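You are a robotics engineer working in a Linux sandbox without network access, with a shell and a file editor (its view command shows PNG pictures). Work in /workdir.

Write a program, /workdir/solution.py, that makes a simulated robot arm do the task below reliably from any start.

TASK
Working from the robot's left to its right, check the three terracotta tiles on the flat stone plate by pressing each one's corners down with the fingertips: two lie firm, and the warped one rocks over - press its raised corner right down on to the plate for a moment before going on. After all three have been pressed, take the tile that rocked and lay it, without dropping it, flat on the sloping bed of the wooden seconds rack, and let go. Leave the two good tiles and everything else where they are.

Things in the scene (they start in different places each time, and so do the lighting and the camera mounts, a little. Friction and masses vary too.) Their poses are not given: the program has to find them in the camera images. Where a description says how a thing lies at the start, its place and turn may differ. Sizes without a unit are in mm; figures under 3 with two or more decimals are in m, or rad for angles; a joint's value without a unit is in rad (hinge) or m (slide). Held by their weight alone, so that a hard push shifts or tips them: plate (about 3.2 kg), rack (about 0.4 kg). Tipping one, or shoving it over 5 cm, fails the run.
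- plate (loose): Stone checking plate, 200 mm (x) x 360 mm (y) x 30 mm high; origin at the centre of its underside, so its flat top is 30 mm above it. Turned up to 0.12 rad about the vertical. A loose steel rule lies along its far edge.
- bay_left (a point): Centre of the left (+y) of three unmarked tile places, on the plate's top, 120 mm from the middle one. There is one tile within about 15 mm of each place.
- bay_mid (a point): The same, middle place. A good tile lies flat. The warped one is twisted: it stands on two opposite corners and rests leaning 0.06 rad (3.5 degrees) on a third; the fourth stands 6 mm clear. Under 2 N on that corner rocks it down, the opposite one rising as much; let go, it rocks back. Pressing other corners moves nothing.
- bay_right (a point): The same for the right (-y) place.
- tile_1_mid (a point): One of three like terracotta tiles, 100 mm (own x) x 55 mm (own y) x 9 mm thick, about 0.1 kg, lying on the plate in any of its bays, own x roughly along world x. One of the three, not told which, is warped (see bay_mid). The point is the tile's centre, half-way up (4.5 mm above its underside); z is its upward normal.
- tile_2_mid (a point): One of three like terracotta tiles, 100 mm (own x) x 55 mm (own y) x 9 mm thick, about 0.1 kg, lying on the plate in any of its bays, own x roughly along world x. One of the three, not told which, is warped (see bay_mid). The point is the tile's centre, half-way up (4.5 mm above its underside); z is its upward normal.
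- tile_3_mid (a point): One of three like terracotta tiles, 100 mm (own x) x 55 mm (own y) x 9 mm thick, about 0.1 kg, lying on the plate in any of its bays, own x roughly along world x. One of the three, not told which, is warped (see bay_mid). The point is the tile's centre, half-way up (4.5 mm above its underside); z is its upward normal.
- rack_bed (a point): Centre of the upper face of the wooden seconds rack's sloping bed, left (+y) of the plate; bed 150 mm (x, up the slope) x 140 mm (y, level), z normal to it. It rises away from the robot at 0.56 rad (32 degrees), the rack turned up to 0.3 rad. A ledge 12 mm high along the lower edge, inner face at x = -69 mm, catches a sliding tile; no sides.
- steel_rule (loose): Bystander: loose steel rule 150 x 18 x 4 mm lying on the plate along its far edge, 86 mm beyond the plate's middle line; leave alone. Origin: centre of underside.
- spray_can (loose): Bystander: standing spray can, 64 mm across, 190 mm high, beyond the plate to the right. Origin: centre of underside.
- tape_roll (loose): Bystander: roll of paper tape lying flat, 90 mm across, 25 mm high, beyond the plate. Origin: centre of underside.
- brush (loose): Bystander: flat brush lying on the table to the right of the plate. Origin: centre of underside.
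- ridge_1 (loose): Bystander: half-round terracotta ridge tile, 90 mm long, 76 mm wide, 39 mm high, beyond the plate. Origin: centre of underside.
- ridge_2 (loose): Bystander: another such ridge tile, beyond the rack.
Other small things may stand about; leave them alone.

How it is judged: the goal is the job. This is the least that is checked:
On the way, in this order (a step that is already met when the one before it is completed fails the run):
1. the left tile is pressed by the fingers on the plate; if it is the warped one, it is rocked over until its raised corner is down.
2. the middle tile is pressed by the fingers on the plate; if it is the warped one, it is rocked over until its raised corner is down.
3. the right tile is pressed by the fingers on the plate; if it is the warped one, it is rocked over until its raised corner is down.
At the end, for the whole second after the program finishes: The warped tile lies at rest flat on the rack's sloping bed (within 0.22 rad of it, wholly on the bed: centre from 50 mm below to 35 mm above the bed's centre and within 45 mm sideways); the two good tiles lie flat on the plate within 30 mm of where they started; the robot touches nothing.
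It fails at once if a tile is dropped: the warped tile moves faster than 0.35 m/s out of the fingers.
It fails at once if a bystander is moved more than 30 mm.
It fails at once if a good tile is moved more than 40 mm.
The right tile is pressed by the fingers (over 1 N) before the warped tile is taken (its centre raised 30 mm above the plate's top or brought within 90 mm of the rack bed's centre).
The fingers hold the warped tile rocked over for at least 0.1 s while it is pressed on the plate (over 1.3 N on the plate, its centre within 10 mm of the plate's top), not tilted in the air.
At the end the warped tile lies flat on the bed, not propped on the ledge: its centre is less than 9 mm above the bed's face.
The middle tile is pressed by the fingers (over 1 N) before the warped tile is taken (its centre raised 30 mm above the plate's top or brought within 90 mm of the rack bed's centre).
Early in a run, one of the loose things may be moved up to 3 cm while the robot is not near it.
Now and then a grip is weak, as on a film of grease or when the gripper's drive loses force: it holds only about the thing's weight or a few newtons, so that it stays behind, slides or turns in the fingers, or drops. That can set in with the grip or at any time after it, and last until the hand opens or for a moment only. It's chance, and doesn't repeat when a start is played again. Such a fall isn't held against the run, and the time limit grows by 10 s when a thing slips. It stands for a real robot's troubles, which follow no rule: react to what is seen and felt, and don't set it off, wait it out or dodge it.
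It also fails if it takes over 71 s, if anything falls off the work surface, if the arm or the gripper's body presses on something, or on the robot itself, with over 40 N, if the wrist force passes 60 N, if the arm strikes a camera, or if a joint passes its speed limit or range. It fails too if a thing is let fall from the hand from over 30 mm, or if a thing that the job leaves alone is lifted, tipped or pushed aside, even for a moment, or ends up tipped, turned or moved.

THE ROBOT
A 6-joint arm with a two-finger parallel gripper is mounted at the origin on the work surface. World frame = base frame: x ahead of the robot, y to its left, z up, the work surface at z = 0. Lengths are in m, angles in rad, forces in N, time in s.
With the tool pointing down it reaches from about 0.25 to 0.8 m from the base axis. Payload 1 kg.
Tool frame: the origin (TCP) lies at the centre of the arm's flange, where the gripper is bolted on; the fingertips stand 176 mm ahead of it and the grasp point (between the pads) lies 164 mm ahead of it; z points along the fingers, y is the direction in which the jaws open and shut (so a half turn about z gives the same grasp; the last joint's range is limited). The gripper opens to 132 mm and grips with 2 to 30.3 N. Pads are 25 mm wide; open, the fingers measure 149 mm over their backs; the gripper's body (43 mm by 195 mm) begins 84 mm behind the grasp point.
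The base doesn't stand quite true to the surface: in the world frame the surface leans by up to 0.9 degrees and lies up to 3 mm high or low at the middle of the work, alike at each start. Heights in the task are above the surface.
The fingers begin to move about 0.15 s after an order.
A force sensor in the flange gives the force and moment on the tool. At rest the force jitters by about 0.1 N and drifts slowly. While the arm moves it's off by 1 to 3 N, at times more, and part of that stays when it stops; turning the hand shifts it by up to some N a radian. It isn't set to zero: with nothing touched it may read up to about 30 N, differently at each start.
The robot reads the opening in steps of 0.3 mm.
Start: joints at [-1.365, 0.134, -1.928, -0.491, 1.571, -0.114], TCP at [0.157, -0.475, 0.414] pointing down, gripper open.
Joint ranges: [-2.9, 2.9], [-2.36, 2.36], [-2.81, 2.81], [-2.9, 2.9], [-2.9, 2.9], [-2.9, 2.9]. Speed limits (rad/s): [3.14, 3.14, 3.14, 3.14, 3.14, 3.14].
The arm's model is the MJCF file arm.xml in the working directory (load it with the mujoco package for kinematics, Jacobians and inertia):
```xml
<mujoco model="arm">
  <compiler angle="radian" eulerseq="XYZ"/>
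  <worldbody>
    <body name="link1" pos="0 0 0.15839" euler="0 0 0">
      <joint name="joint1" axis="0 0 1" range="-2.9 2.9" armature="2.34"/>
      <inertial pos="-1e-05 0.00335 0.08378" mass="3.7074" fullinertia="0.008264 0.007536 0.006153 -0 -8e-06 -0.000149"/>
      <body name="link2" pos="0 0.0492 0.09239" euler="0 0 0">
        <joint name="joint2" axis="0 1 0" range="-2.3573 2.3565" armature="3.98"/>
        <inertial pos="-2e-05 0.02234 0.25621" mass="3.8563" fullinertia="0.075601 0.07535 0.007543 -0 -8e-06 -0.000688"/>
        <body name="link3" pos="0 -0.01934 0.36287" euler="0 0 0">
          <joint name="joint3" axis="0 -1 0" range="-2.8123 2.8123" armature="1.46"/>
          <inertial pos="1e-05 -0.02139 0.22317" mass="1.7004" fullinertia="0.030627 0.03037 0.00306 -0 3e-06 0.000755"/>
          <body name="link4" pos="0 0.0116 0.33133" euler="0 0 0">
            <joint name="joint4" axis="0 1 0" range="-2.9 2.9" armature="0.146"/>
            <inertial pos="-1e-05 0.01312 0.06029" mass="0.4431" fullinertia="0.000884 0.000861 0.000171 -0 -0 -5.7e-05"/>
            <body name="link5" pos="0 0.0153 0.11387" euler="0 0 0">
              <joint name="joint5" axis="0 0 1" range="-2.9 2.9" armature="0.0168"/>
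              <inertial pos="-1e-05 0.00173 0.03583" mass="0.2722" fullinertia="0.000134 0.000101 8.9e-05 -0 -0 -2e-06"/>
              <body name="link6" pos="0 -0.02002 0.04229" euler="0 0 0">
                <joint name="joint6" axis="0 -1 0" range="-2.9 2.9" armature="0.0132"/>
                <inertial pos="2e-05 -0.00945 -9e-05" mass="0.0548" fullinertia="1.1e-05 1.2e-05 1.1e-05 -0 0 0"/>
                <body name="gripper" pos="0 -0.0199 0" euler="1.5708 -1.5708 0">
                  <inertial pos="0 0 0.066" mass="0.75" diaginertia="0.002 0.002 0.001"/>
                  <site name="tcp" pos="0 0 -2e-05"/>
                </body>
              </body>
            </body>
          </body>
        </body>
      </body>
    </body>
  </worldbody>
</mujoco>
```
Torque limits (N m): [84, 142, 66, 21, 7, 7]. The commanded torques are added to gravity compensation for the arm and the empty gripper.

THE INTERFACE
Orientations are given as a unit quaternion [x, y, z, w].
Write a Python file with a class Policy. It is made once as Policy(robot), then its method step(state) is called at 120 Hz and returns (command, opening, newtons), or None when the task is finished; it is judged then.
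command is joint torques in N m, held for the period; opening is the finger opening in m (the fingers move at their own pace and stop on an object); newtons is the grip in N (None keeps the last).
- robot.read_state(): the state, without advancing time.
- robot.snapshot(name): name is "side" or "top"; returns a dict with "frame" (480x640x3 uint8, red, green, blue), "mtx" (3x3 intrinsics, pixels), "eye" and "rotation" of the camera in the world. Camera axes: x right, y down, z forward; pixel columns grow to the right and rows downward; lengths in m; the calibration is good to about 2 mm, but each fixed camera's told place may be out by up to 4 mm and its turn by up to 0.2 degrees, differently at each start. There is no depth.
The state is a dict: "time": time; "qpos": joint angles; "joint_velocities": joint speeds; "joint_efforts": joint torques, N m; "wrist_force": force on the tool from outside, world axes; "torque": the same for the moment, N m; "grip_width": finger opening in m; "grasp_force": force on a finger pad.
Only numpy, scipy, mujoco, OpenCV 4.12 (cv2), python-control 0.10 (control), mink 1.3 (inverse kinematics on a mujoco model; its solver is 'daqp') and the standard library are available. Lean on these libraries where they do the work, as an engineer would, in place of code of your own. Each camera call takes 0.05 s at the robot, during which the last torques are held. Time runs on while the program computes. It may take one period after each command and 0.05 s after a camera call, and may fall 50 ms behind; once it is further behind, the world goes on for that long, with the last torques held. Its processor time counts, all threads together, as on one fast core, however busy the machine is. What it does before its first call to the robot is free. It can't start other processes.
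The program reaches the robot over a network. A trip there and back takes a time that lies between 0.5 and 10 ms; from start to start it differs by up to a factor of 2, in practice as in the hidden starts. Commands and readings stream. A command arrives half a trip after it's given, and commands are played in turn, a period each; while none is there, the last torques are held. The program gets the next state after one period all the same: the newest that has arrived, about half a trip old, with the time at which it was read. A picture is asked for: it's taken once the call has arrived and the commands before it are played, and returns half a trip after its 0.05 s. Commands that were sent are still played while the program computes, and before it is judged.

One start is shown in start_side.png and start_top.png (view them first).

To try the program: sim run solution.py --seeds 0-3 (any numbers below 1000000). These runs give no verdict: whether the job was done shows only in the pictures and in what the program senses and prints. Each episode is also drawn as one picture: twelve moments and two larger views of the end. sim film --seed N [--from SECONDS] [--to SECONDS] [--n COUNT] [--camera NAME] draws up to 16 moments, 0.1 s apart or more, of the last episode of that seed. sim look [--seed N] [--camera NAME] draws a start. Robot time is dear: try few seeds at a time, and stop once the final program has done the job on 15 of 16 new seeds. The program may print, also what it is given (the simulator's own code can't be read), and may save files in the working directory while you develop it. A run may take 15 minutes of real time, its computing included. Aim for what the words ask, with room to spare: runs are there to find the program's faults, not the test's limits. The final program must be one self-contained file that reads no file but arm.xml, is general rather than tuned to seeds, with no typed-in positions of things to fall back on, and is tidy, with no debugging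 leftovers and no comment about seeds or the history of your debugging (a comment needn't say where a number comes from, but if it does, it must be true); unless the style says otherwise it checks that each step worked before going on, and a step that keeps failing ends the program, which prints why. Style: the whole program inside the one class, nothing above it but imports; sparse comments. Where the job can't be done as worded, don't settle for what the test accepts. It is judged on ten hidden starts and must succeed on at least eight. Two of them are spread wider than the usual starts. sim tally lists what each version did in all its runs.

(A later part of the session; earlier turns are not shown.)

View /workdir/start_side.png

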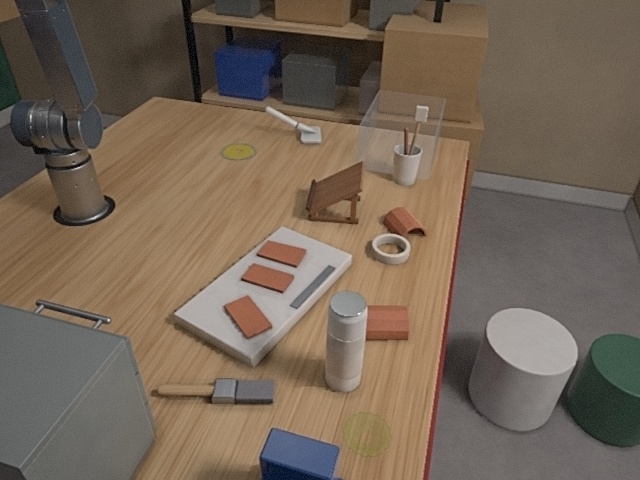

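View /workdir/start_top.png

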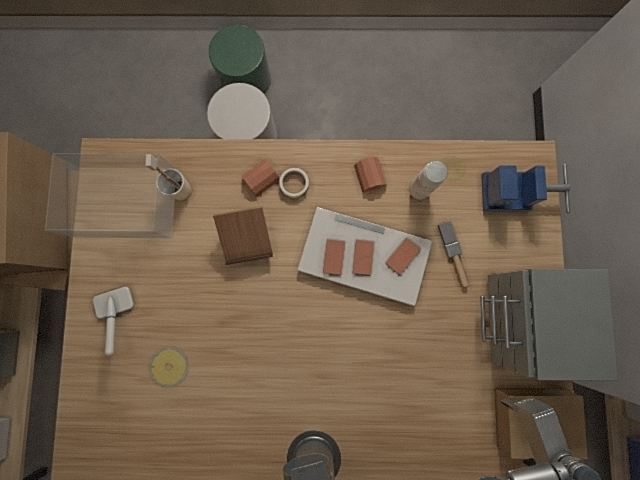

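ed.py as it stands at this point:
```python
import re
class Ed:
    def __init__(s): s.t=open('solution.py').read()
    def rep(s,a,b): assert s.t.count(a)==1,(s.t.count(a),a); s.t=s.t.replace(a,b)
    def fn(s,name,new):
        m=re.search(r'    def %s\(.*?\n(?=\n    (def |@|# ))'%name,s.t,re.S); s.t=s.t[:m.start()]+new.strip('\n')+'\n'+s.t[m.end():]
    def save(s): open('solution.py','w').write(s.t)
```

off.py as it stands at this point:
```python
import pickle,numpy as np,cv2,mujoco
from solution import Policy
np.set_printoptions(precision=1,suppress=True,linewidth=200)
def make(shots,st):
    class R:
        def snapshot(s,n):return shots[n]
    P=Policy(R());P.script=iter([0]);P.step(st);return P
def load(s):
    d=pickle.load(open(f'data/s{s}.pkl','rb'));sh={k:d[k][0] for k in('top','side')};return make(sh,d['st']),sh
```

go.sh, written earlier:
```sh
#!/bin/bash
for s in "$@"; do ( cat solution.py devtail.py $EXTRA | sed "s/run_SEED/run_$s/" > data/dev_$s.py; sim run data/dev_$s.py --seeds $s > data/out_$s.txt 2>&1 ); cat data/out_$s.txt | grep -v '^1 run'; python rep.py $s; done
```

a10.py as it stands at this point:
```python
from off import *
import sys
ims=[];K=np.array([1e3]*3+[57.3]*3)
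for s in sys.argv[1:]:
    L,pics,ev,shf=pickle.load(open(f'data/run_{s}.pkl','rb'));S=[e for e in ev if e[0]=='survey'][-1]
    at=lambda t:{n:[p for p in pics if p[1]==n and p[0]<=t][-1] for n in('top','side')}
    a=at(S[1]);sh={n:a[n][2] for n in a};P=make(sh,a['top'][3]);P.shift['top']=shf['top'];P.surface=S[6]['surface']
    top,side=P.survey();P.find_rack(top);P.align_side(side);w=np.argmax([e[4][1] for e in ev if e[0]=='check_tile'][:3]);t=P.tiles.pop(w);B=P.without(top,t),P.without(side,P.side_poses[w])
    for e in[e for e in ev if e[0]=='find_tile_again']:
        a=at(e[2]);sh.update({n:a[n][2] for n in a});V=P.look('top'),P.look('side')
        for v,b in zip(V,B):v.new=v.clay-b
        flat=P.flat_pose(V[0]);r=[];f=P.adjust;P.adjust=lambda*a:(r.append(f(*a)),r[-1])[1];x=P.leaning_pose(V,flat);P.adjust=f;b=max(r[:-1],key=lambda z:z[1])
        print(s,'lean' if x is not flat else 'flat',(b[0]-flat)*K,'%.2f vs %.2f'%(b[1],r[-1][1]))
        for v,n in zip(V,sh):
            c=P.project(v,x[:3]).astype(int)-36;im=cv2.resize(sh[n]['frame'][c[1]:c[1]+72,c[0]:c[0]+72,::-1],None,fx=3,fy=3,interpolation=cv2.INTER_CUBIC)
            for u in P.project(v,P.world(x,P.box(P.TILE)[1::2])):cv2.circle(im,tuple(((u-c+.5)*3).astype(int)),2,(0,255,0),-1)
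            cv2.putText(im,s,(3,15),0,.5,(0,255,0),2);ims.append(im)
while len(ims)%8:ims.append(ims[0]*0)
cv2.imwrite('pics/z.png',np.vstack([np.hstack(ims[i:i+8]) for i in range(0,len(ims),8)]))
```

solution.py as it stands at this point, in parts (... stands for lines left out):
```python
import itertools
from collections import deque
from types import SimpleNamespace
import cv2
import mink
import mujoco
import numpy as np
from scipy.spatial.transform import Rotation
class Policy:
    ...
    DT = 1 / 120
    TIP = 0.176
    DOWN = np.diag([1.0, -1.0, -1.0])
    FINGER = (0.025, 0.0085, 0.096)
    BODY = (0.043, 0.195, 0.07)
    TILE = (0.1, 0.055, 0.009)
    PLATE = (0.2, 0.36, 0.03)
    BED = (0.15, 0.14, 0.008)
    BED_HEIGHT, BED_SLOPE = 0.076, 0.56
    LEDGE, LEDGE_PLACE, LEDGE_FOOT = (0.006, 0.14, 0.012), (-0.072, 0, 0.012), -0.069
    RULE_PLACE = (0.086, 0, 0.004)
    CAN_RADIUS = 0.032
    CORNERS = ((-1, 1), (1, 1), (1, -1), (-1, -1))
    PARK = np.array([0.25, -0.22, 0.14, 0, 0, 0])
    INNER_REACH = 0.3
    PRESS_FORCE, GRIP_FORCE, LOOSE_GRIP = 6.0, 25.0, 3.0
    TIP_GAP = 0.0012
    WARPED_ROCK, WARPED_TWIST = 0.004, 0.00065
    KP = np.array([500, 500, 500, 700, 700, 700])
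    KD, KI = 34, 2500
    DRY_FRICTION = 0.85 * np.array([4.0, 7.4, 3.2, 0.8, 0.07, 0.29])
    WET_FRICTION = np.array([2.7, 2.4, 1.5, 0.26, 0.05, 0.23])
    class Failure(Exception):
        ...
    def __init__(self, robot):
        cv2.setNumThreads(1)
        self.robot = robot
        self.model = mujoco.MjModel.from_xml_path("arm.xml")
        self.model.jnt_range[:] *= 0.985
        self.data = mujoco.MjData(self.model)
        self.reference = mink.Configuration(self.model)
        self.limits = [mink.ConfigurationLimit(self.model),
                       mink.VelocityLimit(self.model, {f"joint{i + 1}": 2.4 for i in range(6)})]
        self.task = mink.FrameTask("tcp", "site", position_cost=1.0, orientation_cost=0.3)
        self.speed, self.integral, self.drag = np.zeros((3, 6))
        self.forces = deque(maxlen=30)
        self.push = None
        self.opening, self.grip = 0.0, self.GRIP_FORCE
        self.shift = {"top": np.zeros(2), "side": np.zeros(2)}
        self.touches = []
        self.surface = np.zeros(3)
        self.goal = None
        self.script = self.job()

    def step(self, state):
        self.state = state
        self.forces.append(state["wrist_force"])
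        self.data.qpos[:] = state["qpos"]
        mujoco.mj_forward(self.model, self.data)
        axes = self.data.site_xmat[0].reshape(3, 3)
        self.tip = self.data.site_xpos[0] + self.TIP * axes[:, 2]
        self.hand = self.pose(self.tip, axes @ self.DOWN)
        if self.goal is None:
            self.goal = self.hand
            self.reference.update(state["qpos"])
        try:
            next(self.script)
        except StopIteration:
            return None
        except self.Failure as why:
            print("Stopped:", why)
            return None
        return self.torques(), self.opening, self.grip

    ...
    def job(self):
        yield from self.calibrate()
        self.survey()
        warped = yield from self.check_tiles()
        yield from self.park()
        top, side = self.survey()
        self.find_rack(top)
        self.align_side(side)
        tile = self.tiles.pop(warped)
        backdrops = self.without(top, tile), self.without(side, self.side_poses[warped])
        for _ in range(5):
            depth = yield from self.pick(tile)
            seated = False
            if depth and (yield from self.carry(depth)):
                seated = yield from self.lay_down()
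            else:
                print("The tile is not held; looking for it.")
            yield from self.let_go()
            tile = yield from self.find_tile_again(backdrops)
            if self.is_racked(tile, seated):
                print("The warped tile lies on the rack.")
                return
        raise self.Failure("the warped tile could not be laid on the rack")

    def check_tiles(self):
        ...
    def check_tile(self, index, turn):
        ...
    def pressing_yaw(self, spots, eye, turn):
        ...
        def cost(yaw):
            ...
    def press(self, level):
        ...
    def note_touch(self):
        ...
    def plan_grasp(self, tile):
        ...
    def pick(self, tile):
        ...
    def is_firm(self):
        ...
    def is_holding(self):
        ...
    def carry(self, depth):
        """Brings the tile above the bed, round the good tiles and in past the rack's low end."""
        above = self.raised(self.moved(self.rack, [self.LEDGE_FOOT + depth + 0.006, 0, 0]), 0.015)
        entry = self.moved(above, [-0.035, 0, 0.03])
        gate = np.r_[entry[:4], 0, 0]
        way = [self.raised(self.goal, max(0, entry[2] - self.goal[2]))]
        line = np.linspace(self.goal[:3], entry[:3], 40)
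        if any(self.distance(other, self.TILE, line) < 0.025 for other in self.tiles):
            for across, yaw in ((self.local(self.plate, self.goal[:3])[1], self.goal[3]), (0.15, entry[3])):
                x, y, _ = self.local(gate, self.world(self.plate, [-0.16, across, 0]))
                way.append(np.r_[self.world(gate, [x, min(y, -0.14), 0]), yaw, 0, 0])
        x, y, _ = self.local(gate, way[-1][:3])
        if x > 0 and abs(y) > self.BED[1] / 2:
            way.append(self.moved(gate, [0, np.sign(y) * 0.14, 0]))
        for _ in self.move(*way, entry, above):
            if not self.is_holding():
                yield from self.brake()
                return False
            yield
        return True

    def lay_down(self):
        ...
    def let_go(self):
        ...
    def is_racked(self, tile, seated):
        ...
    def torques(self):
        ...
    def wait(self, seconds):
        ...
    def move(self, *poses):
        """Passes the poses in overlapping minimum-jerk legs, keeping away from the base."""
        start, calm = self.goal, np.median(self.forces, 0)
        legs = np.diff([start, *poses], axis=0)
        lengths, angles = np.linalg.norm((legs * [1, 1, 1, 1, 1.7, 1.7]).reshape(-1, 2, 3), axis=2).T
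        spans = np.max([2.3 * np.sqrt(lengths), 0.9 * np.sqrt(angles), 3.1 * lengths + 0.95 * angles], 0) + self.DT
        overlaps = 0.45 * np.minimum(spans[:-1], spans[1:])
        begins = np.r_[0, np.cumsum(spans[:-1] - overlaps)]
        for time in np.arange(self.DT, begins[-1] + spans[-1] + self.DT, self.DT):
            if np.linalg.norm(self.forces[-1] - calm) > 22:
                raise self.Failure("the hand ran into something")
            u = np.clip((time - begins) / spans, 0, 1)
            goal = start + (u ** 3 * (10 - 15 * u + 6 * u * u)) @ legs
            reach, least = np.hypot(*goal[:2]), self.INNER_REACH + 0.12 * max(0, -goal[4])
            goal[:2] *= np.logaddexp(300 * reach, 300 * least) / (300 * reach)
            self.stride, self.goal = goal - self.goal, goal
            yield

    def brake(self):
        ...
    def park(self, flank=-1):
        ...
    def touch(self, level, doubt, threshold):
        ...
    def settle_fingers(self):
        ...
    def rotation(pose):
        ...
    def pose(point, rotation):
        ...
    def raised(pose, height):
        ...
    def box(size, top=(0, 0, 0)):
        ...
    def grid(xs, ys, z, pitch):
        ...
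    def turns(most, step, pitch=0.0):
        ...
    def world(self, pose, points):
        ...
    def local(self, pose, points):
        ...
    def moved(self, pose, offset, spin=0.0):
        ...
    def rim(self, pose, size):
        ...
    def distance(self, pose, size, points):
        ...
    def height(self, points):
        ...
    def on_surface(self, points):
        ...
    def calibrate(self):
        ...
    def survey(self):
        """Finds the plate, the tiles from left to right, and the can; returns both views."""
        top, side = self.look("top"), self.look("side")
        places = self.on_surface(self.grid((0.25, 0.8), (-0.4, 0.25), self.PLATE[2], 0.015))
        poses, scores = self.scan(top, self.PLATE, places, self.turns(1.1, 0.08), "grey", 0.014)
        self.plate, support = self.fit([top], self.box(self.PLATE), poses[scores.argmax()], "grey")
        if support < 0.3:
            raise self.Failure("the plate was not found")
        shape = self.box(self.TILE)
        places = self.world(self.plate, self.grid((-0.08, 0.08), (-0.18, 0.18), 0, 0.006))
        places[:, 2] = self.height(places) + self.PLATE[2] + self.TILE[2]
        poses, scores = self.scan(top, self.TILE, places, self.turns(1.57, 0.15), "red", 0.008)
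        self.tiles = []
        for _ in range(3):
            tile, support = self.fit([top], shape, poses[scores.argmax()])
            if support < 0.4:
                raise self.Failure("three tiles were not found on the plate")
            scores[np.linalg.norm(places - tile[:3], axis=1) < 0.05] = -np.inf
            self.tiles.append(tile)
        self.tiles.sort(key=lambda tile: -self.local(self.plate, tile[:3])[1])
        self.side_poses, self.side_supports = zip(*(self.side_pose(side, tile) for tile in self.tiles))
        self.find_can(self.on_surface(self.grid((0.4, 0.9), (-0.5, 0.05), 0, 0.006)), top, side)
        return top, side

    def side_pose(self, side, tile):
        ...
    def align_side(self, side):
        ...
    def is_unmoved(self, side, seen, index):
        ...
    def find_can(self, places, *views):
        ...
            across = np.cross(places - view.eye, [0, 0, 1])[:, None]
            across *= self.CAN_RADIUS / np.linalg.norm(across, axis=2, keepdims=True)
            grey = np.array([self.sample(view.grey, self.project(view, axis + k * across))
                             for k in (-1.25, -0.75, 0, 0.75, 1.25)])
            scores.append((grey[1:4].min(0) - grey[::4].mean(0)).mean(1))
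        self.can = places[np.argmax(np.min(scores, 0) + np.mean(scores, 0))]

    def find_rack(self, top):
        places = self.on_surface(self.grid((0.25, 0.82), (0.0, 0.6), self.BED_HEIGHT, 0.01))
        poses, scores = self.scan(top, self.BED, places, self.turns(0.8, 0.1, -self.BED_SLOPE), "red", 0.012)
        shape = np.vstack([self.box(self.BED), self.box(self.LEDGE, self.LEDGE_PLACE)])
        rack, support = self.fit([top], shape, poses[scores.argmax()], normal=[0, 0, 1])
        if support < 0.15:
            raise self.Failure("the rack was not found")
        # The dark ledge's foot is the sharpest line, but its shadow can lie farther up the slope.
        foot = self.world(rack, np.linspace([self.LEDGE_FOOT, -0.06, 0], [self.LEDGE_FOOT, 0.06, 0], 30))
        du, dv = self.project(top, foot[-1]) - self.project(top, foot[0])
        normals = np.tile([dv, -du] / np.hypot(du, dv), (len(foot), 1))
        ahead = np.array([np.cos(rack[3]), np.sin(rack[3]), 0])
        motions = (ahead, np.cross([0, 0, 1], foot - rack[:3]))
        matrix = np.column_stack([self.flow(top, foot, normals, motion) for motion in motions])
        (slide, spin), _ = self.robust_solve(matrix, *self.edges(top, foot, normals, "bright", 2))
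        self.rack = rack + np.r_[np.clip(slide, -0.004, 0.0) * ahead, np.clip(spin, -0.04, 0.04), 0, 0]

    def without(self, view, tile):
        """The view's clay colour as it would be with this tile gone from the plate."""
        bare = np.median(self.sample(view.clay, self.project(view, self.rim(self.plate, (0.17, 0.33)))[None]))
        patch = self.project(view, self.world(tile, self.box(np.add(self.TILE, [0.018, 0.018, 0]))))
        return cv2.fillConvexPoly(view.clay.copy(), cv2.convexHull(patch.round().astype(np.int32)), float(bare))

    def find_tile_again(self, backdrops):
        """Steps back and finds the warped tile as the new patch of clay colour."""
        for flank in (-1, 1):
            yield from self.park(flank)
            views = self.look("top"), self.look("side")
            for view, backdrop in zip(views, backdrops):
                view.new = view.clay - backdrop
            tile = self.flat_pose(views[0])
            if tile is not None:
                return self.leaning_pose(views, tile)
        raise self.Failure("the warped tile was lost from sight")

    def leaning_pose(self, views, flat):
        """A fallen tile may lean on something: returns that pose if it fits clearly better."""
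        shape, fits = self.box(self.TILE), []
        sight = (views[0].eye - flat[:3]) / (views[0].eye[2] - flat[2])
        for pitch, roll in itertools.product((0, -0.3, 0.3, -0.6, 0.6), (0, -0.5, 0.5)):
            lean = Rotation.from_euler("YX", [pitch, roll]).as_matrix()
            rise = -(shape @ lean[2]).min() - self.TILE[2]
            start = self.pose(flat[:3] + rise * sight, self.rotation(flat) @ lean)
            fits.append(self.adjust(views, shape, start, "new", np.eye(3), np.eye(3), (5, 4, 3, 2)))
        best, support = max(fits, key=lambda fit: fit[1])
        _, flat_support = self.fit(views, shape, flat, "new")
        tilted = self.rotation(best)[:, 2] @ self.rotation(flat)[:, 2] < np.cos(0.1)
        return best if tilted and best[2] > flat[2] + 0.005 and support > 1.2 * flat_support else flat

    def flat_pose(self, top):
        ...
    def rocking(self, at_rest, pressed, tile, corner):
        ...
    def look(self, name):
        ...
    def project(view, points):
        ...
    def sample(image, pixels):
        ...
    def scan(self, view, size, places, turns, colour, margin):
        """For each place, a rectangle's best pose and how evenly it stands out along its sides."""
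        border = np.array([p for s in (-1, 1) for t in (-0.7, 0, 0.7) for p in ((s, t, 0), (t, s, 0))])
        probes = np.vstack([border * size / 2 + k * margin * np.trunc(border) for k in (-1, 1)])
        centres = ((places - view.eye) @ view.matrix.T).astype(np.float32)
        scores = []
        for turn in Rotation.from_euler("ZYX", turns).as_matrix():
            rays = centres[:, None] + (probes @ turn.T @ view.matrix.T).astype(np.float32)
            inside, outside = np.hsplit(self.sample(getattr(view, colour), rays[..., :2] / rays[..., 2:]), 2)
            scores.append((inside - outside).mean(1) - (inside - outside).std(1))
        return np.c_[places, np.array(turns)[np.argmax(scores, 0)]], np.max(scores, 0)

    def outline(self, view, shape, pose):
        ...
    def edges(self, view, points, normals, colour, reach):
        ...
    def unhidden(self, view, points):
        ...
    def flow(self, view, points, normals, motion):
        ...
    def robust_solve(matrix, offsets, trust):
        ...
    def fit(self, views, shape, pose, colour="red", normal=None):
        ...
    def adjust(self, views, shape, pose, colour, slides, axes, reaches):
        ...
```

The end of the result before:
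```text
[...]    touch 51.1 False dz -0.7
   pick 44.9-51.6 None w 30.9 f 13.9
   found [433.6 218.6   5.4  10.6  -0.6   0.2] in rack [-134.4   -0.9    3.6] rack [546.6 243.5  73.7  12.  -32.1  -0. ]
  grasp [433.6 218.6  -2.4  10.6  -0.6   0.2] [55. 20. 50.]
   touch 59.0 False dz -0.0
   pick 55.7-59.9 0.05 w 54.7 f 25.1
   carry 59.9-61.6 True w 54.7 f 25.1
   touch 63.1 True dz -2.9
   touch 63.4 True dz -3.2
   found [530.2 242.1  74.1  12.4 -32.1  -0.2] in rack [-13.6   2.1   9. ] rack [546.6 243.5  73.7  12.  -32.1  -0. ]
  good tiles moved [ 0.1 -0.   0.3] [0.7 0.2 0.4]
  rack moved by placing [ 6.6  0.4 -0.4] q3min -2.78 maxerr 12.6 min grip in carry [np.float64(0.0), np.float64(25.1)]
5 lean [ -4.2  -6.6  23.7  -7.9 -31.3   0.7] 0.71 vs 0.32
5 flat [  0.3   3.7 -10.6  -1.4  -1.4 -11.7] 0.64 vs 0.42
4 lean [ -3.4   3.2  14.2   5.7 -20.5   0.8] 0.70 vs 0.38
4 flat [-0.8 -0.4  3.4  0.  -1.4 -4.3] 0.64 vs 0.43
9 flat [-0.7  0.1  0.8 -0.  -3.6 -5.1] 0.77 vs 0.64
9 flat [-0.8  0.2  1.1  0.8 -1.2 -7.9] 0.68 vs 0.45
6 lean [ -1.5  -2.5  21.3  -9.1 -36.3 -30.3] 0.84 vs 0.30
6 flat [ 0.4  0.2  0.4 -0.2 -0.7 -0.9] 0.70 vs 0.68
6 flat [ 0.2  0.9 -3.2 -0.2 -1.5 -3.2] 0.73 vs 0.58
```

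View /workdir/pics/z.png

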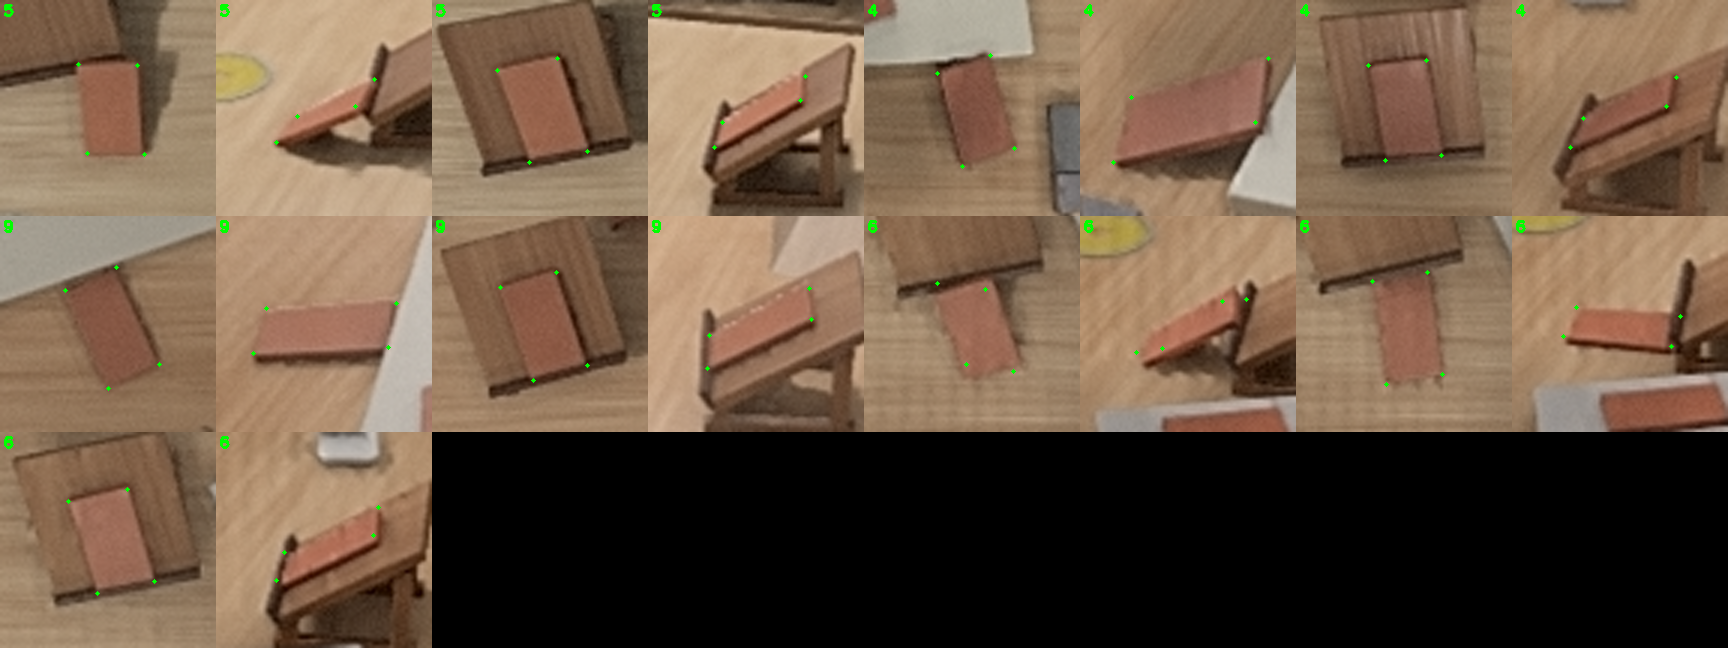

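```bash
cd /workdir; cat > e5.py <<'E'
from ed import Ed
e=Ed()
e.rep('''        best, support = max(fits, key=lambda fit: fit[1])
        _, flat''','''        # Of two like outlines, the pose that rests on a whole edge is the likelier.
        up = self.rotation(flat)[:, 2]
        best, support = max(fits, key=lambda fit: fit[1] - 0.7 * np.abs(up @ self.rotation(fit[0])[:, :2]).min())
        _, flat''')
e.rep("@ self.rotation(flat)[:, 2] < np.cos(0.1)","@ up < np.cos(0.1)")
e.rep("find_tile_again(backdrops)","find_tile_again(backdrops, seated)")
e.rep("find_tile_again(self, backdrops)","find_tile_again(self, backdrops, seated)")
e.rep('''            tile = self.flat_pose(views[0])
            if tile is not None:
                return self.leaning_pose(views, tile)''','''            rack = None if seated else self.rack_pose(views[0])
            if rack is not None and 0.005 < np.linalg.norm(rack[:2] - self.rack[:2]) < 0.05:
                self.rack = rack
            tile = self.flat_pose(views[0])
            if tile is not None:
                return tile if seated else self.leaning_pose(views, tile)''')
e.rep("def find_rack(","def rack_pose(")
e.rep('''            raise self.Failure("the rack was not found")''','''            return None''')
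e.rep("self.rack = rack + np.r_","return rack + np.r_")
e.rep('''        self.find_rack(top)
''','''        self.rack = self.rack_pose(top)
        if self.rack is None:
            raise self.Failure("the rack was not found")
''')
e.rep("[-0.035, 0, 0.03]","[-0.015, 0, 0.032]")
e.rep('''        way = [self.raised(self.goal, max(0, entry[2] - self.goal[2]))]
''','''        way = [self.goal]
        footprint = np.r_[self.rack[:4], 0, 0]
        if self.goal[2] < self.plate[2] and self.distance(footprint, self.BED, self.rim(self.goal, self.TILE)) < 0.02:
            outward = self.goal[:2] - self.rack[:2]
            way = [self.goal + np.r_[0.04 * outward / np.linalg.norm(outward), 0, 0, 0, 0]]
        way.append(self.raised(way[0], max(0, entry[2] - self.goal[2])))
''')
e.rep("*= 0.985","*= 0.98");e.rep("ConfigurationLimit(self.model)","ConfigurationLimit(self.model, gain=0.2)")
e.rep("0.12 * max(0, -goal[4])","0.17 * max(0, -goal[4])")
e.rep("(0.4, 0.9), (-0.5, 0.05)","(0.4, 0.95), (-0.55, 0.05)")
e.rep("(inside - outside).mean(1) - (inside - outside).std(1)","np.sort(inside - outside, axis=1)[:, :6].mean(1)")
e.rep("how evenly it stands out along its sides","the contrast along the weaker half of its sides")
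e.save()
E
python e5.py; sed -i 's/P.find_rack(top)/P.rack=P.rack_pose(top)/' a10.py; python a10.py 5 4 9 6
cat > a11.py <<'E'
from off import *
import glob
def rk(P,n):
    sup=[];f=P.fit;sc=P.scan;o=[]
    P.fit=lambda*a,**k:(sup.append(f(*a,**k)),sup[-1])[1];P.scan=lambda*a,**k:(o.append([x.copy() for x in sc(*a,**k)]),[x.copy() for x in o[-1]])[1]
    top,_=P.survey();r=P.rack_pose(top);m=lambda o,x:(o[1].max(),o[1][np.linalg.norm(o[0][:,:2]-x[:2],axis=1)>.05].max())
    print(n,'plate %.3f/%.3f'%m(o[0],P.plate),'rack %.3f/%.3f'%m(o[-1],r),'sup',[round(float(sup[k][1]),2) for k in(0,1,2,3,-1)],r[:2]*1e3,P.can[:2]*1e3)
for s in range(24): rk(load(s)[0],s)
for f in sorted(glob.glob('data/run_*.pkl')):
    L,pics,ev,shf=pickle.load(open(f,'rb'));S=[e for e in ev if e[0]=='survey'][-1];a={n:[p for p in pics if p[1]==n and p[0]<=S[1]][-1] for n in('top','side')}
    rk(make({n:a[n][2] for n in a},a['top'][3]),f)
E
python a11.py
```

```bash
cd /workdir; sed "s/WHEN/2.3/" inj.py > data/inj.py; EXTRA=data/inj.py ./go.sh 6 | grep -v -e shift -e drawn
cat > inj2.py <<'E'

_Q=Policy
class Policy(_Q):
    n=0
    def survey(s):
        r=_P.survey(s);s.n+=1
        if s.n==1:
            d=np.array([.018,.012,0,0,0,0]);s.tiles=[t+d for t in s.tiles];s.side_poses=[t+d for t in s.side_poses]
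        return r
    def plan_grasp(s,t):
        keep=s.tiles;s.tiles=keep+[s.moved(t,[0,.062,0])];r=_P.plan_grasp(s,t);s.tiles=keep;return r
E
EXTRA=inj2.py ./go.sh 22; ./go.sh 20 21
```

```text
5 lean [ -4.3  -6.6  23.5  -8.  -31.5   0.8] 0.72 vs 0.32
5 flat [  0.3   3.7 -10.6  -1.4  -1.4 -11.7] 0.64 vs 0.42
4 lean [ -3.4   3.2  14.2   5.7 -20.5   0.8] 0.70 vs 0.38
4 flat [-0.8 -0.4  3.4  0.  -1.4 -4.3] 0.64 vs 0.43
9 flat [-0.7  0.1  0.8 -0.  -3.6 -5.1] 0.77 vs 0.64
9 flat [-0.8  0.2  1.1  0.8 -1.2 -7.9] 0.68 vs 0.45
6 lean [ -1.5  -2.5  21.3  -9.1 -36.3 -30.3] 0.84 vs 0.30
6 flat [ 0.4  0.2  0.4 -0.2 -0.7 -0.9] 0.70 vs 0.68
6 flat [ 0.2  1.  -3.2  0.  -1.5 -3.5] 0.73 vs 0.58
0 plate 0.131/0.027 rack 0.066/0.014 sup [0.86, 0.86, 0.87, 0.86, 0.57] [461.6 250. ] [ 802. -334.]
1 plate 0.094/0.049 rack 0.097/0.012 sup [0.84, 0.86, 0.82, 0.83, 0.6] [497.1 186.5] [ 796. -376.]
2 plate 0.096/0.020 rack 0.083/0.026 sup [0.69, 0.82, 0.79, 0.9, 0.63] [504.1 299.4] [ 760. -298.]
3 plate 0.107/0.021 rack 0.103/0.012 sup [0.75, 0.8, 0.81, 0.83, 0.63] [591.5 264.1] [ 730. -280.]
4 plate 0.125/0.021 rack 0.048/0.012 sup [0.78, 0.81, 0.79, 0.87, 0.49] [583.5 225.6] [ 820. -406.]
5 plate 0.093/0.021 rack 0.098/0.011 sup [0.7, 0.89, 0.9, 0.77, 0.61] [531.3 377.7] [ 772. -352.]
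6 plate 0.117/0.028 rack 0.068/0.016 sup [0.86, 0.84, 0.81, 0.91, 0.51] [520.1 241.2] [ 766. -328.]
7 plate 0.117/0.026 rack 0.085/0.012 sup [0.84, 0.77, 0.86, 0.89, 0.65] [534.4 139.5] [ 868. -382.]
8 plate 0.069/0.037 rack 0.061/0.013 sup [0.76, 0.74, 0.79, 0.81, 0.6] [446.  273.1] [ 724. -286.]
9 plate 0.132/0.018 rack 0.061/0.014 sup [0.87, 0.88, 0.87, 0.84, 0.5] [678.3 215.3] [ 724. -322.]
10 plate 0.133/0.036 rack 0.054/0.016 sup [0.83, 0.85, 0.75, 0.88, 0.57] [641.2 290.1] [ 724. -310.]
11 plate 0.089/0.020 rack 0.033/0.011 sup [0.88, 0.84, 0.86, 0.81, 0.43] [658.5 272.5] [ 736. -394.]
12 plate 0.088/0.020 rack 0.092/0.012 sup [0.81, 0.75, 0.78, 0.78, 0.49] [520.9 257.9] [ 736. -316.]
13 plate 0.114/0.020 rack 0.079/0.008 sup [0.79, 0.87, 0.82, 0.8, 0.52] [658.1 176.6] [ 748. -304.]
14 plate 0.078/0.018 rack 0.076/0.025 sup [0.71, 0.8, 0.74, 0.73, 0.49] [661.9 267.5] [ 748. -256.]
15 plate 0.092/0.011 rack 0.081/0.011 sup [0.75, 0.81, 0.85, 0.79, 0.42] [535.1 338.4] [ 748. -304.]
16 plate 0.103/0.033 rack 0.114/0.030 sup [0.87, 0.93, 0.83, 0.84, 0.6] [482.5 246.1] [ 712. -322.]
17 plate 0.086/0.010 rack 0.057/0.008 sup [0.67, 0.81, 0.81, 0.82, 0.52] [597.9 211.9] [ 766. -268.]
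18 plate 0.099/0.011 rack 0.037/0.021 sup [0.75, 0.87, 0.89, 0.8, 0.39] [641.9 303.6] [ 748. -274.]
19 plate 0.099/0.032 rack 0.062/0.018 sup [0.78, 0.75, 0.85, 0.76, 0.38] [432.3 291.3] [ 766. -310.]
20 plate 0.098/0.035 rack 0.073/0.013 sup [0.73, 0.82, 0.85, 0.82, 0.6] [556.7 140.2] [ 766. -334.]
21 plate 0.072/0.010 rack 0.077/0.019 sup [0.78, 0.9, 0.79, 0.77, 0.39] [470.4 363.8] [ 742. -262.]
22 plate 0.090/0.033 rack 0.117/0.030 sup [0.7, 0.82, 0.81, 0.9, 0.57] [557.6 272.4] [ 760. -310.]
23 plate 0.080/0.021 rack 0.093/0.010 sup [0.76, 0.84, 0.78, 0.78, 0.54] [542.7 322. ] [ 706. -328.]
data/run_0.pkl plate 0.132/0.028 rack 0.060/0.013 sup [0.86, 0.86, 0.85, 0.85, 0.57] [464.4 233.4] [ 802. -334.]
data/run_1.pkl plate 0.093/0.042 rack 0.074/0.015 sup [0.83, 0.83, 0.8, 0.83, 0.53] [520.1 176.5] [ 796. -376.]
data/run_10.pkl plate 0.134/0.032 rack 0.056/0.016 sup [0.82, 0.86, 0.79, 0.9, 0.48] [647.4 270.4] [ 724. -310.]
data/run_11.pkl plate 0.092/0.024 rack 0.047/0.014 sup [0.89, 0.84, 0.9, 0.83, 0.49] [649.8 297.4] [ 736. -394.]
data/run_18.pkl plate 0.100/0.021 rack 0.040/0.020 sup [0.75, 0.84, 0.91, 0.82, 0.4] [644.8 335.5] [ 748. -274.]
data/run_19.pkl plate 0.098/0.031 rack 0.055/0.018 sup [0.78, 0.77, 0.87, 0.77, 0.34] [449.2 311.4] [ 766. -310.]
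data/run_2.pkl plate 0.097/0.015 rack 0.074/0.025 sup [0.69, 0.78, 0.8, 0.83, 0.52] [520.1 310.6] [ 760. -298.]
data/run_23.pkl plate 0.079/0.022 rack 0.090/0.012 sup [0.77, 0.83, 0.78, 0.8, 0.56] [553.1 300.4] [ 706. -328.]
data/run_3.pkl plate 0.108/0.015 rack 0.092/0.013 sup [0.76, 0.82, 0.85, 0.78, 0.61] [612.3 256.1] [ 730. -280.]
data/run_4.pkl plate 0.127/0.017 rack 0.036/0.010 sup [0.77, 0.84, 0.82, 0.87, 0.45] [601.5 217.4] [ 820. -406.]
data/run_5.pkl plate 0.092/0.023 rack 0.096/0.012 sup [0.69, 0.78, 0.9, 0.86, 0.57] [505.5 388.9] [ 772. -352.]
data/run_6.pkl plate 0.117/0.025 rack 0.067/0.014 sup [0.88, 0.89, 0.84, 0.88, 0.52] [543.9 238.5] [ 766. -328.]
data/run_7.pkl plate 0.117/0.026 rack 0.088/0.011 sup [0.84, 0.8, 0.88, 0.89, 0.73] [523.6 132.4] [ 868. -382.]
data/run_9.pkl plate 0.133/0.022 rack 0.061/0.012 sup [0.86, 0.86, 0.85, 0.85, 0.5] [696.9 223. ] [ 724. -322.]
```

```text
seed 6: ran (57.58 s, 0.59 s of it while the program computed)
  peaks (forces smoothed over 0.04 s; joint_speed as a share of its limit): {'wrist_N': 8.44, 'joint_speed': 0.47}
  printed:
    Tile 1: rocks 0.1 mm, twist 0.03 mm
    Tile 2: rocks 0.3 mm, twist 0.03 mm
    Tile 3: rocks 3.9 mm, twist 0.46 mm
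    The tile is not held; looking for it.
    The warped tile lies on the rack.
  surveys [2.5, 33.8] tile drift [ 1.   0.2 -0. ] [ 1.  -0.3  0.1] [ 1.3 -1.7 -1.2] can [ 766. -328.] [ 766. -328.] [ 766. -322.]
  grasp [ 641.7 -149.    27.9   25.2    0.     0. ] [55. 20. 50.]
   touch 37.0 False dz -0.1
   pick 33.8-37.9 0.05 w 54.7 f 25.0
   carry 37.9-40.9 False w 30.3 f 0.0
   found [446.3 187.5  27.8  14.2 -35.1  -0.2] in rack [-117.3  -33.7   19.5] rack [546.5 243.5  73.7  12.2 -32.1   0. ]
  grasp [450.7 188.5  21.5  14.2 -35.1  -0.2] [55. 20. 50.]
   touch 48.6 False dz -0.0
   pick 44.6-49.5 0.05 w 54.7 f 25.0
   carry 49.5-50.7 True w 54.7 f 25.0
   touch 51.7 True dz 2.5
   touch 52.2 True dz -0.0
   found [523.3 240.   69.6  12.1 -32.1   0. ] in rack [-22.    1.5   9. ] rack [546.5 243.5  73.7  12.2 -32.1   0. ]
  good tiles moved [ 0.2 -0.1  0.1] [0.7 0.3 0.3]
  rack moved by placing [-0.2 -0.  -0.1] q3min -2.74 maxerr 6.3 min grip in carry [np.float64(0.0), np.float64(25.0)]
seed 22: ran (55.71 s, 0.43 s of it while the program computed)
  peaks (forces smoothed over 0.04 s; joint_speed as a share of its limit): {'wrist_N': 7.67, 'joint_speed': 0.55}
  printed:
    A tile is not lying as expected; looking again.
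    Tile 1: rocks 3.4 mm, twist 0.62 mm
    Tile 2: rocks 0.0 mm, twist 0.03 mm
    Tile 3: rocks 0.3 mm, twist 0.01 mm
    The warped tile lies on the rack.
seed 22 drawn, picture: /workdir/pics/film_48_22.png
  shift {'top': array([1.3, 1. ]), 'side': array([-2. , -0.8])} sup 0.54 rock [ 0.2  3.4 -1.8  0.   0.  -0.4 -0.1 -0.1 -0.1 -0.2  0.3  0.1]
  surveys [2.5, 9.0, 40.6] tile drift [-17.9 -12.1  -0.6] [-16.8 -12.3  -0.2] [-16.7 -12.4  -0.4] can [ 760. -304.] [ 760. -304.] [ 760. -304.] [ 760. -304.]
  grasp [604.2 100.9  28.8  89.9   0.    0. ] [100.   20.   27.5]
   touch 45.1 False dz -0.1
   pick 40.6-46.0 0.0275 w 99.6 f 25.0
   carry 46.0-49.0 True w 99.6 f 25.0
   touch 50.1 True dz 1.7
   touch 50.4 True dz 1.3
   found [535.8 263.9  57.8 -86.5  -1.4  32.1] in rack [-45.   -0.8   9. ] rack [578.6 265.8  74.1   1.3 -32.1   0. ]
  good tiles moved [ 0.8 -0.1 -0. ] [ 0.7 -0.1 -0. ]
  rack moved by placing [0.5 0.6 0.3] q3min -2.67 maxerr 5.8 min grip in carry [np.float64(25.0)]
seed 20: ran (46.56 s, 0.33 s of it while the program computed)
  peaks (forces smoothed over 0.04 s; joint_speed as a share of its limit): {'wrist_N': 8.35, 'joint_speed': 0.44}
  printed:
    Tile 1: rocks 0.0 mm, twist 0.01 mm
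    Tile 2: rocks 0.1 mm, twist 0.05 mm
    Tile 3: rocks 4.3 mm, twist 0.63 mm
    The warped tile lies on the rack.
seed 20 drawn, picture: /workdir/pics/film_49_20.png
  shift {'top': array([2.4, 0.4]), 'side': array([-1.3,  2.9])} sup 0.42 rock [-0.1  0.  -0.4  0.  -0.2  0.   0.   0.1 -0.2  4.3 -0.3  0.4]
  surveys [2.5, 33.2] tile drift [ 1.2 -0.3 -0.3] [ 1.2 -1.1  0.2] [ 0.8 -2.8  0.3] can [ 766. -328.] [ 766. -328.] [ 766. -328.]
  grasp [ 519.2 -292.8   25.7  -13.3    0.     0. ] [55. 20. 50.]
   touch 36.0 False dz -0.1
   pick 33.2-36.9 0.05 w 54.7 f 25.0
   carry 36.9-40.1 True w 54.7 f 25.0
   touch 41.2 True dz 0.7
   touch 41.6 True dz -0.2
   found [533.5 122.6  69.4  11.4 -32.1  -0.5] in rack [-22.    3.1   9. ] rack [557.1 123.9  73.5  10.5 -32.1  -0. ]
  good tiles moved [ 0.9 -0.1 -0.2] [ 0.7 -0.2  0.2]
  rack moved by placing [-0.5  0.1 -0. ] q3min -2.63 maxerr 6.5 min grip in carry [np.float64(25.0)]
seed 21: ran (48.01 s, 0.42 s of it while the program computed)
  peaks (forces smoothed over 0.04 s; joint_speed as a share of its limit): {'wrist_N': 7.78, 'joint_speed': 0.52}
  printed:
    Tile 1: rocks 0.4 mm, twist 0.00 mm
    Tile 2: rocks 3.5 mm, twist 0.68 mm
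    Tile 3: rocks -0.1 mm, twist 0.02 mm
    The warped tile lies on the rack.
seed 21 drawn, picture: /workdir/pics/film_50_21.png
  shift {'top': array([-1.3, -1.1]), 'side': array([-0.6,  0.8])} sup 0.45 rock [ 0.   0.4  0.4 -0.   0.1  3.5 -0.5 -0.2 -0.1 -0.5 -0.1 -0.5]
  surveys [2.5, 33.8] tile drift [1.  0.2 0.5] [ 0.3 -1.2 -0.7] [ 1.1 -1.  -0.2] can [ 742. -268.] [ 742. -268.] [ 742. -268.]
  grasp [527.8  -2.7  27.4 -14.4   0.    0. ] [55. 20. 50.]
   touch 36.6 False dz -0.1
   pick 33.8-37.6 0.05 w 54.7 f 25.0
   carry 37.6-40.9 True w 54.7 f 25.0
   touch 42.2 True dz -1.3
   touch 42.5 True dz -1.4
   found [464.3 339.   72.2   0.7 -32.1  -0.2] in rack [-16.6   2.1   9. ] rack [483.2 337.   73.3   0.4 -32.1  -0. ]
  good tiles moved [0.5 0.1 0.3] [ 0.8 -0.4  0. ]
  rack moved by placing [0.8 0.2 0.6] q3min -2.73 maxerr 5.7 min grip in carry [np.float64(25.0)]
```

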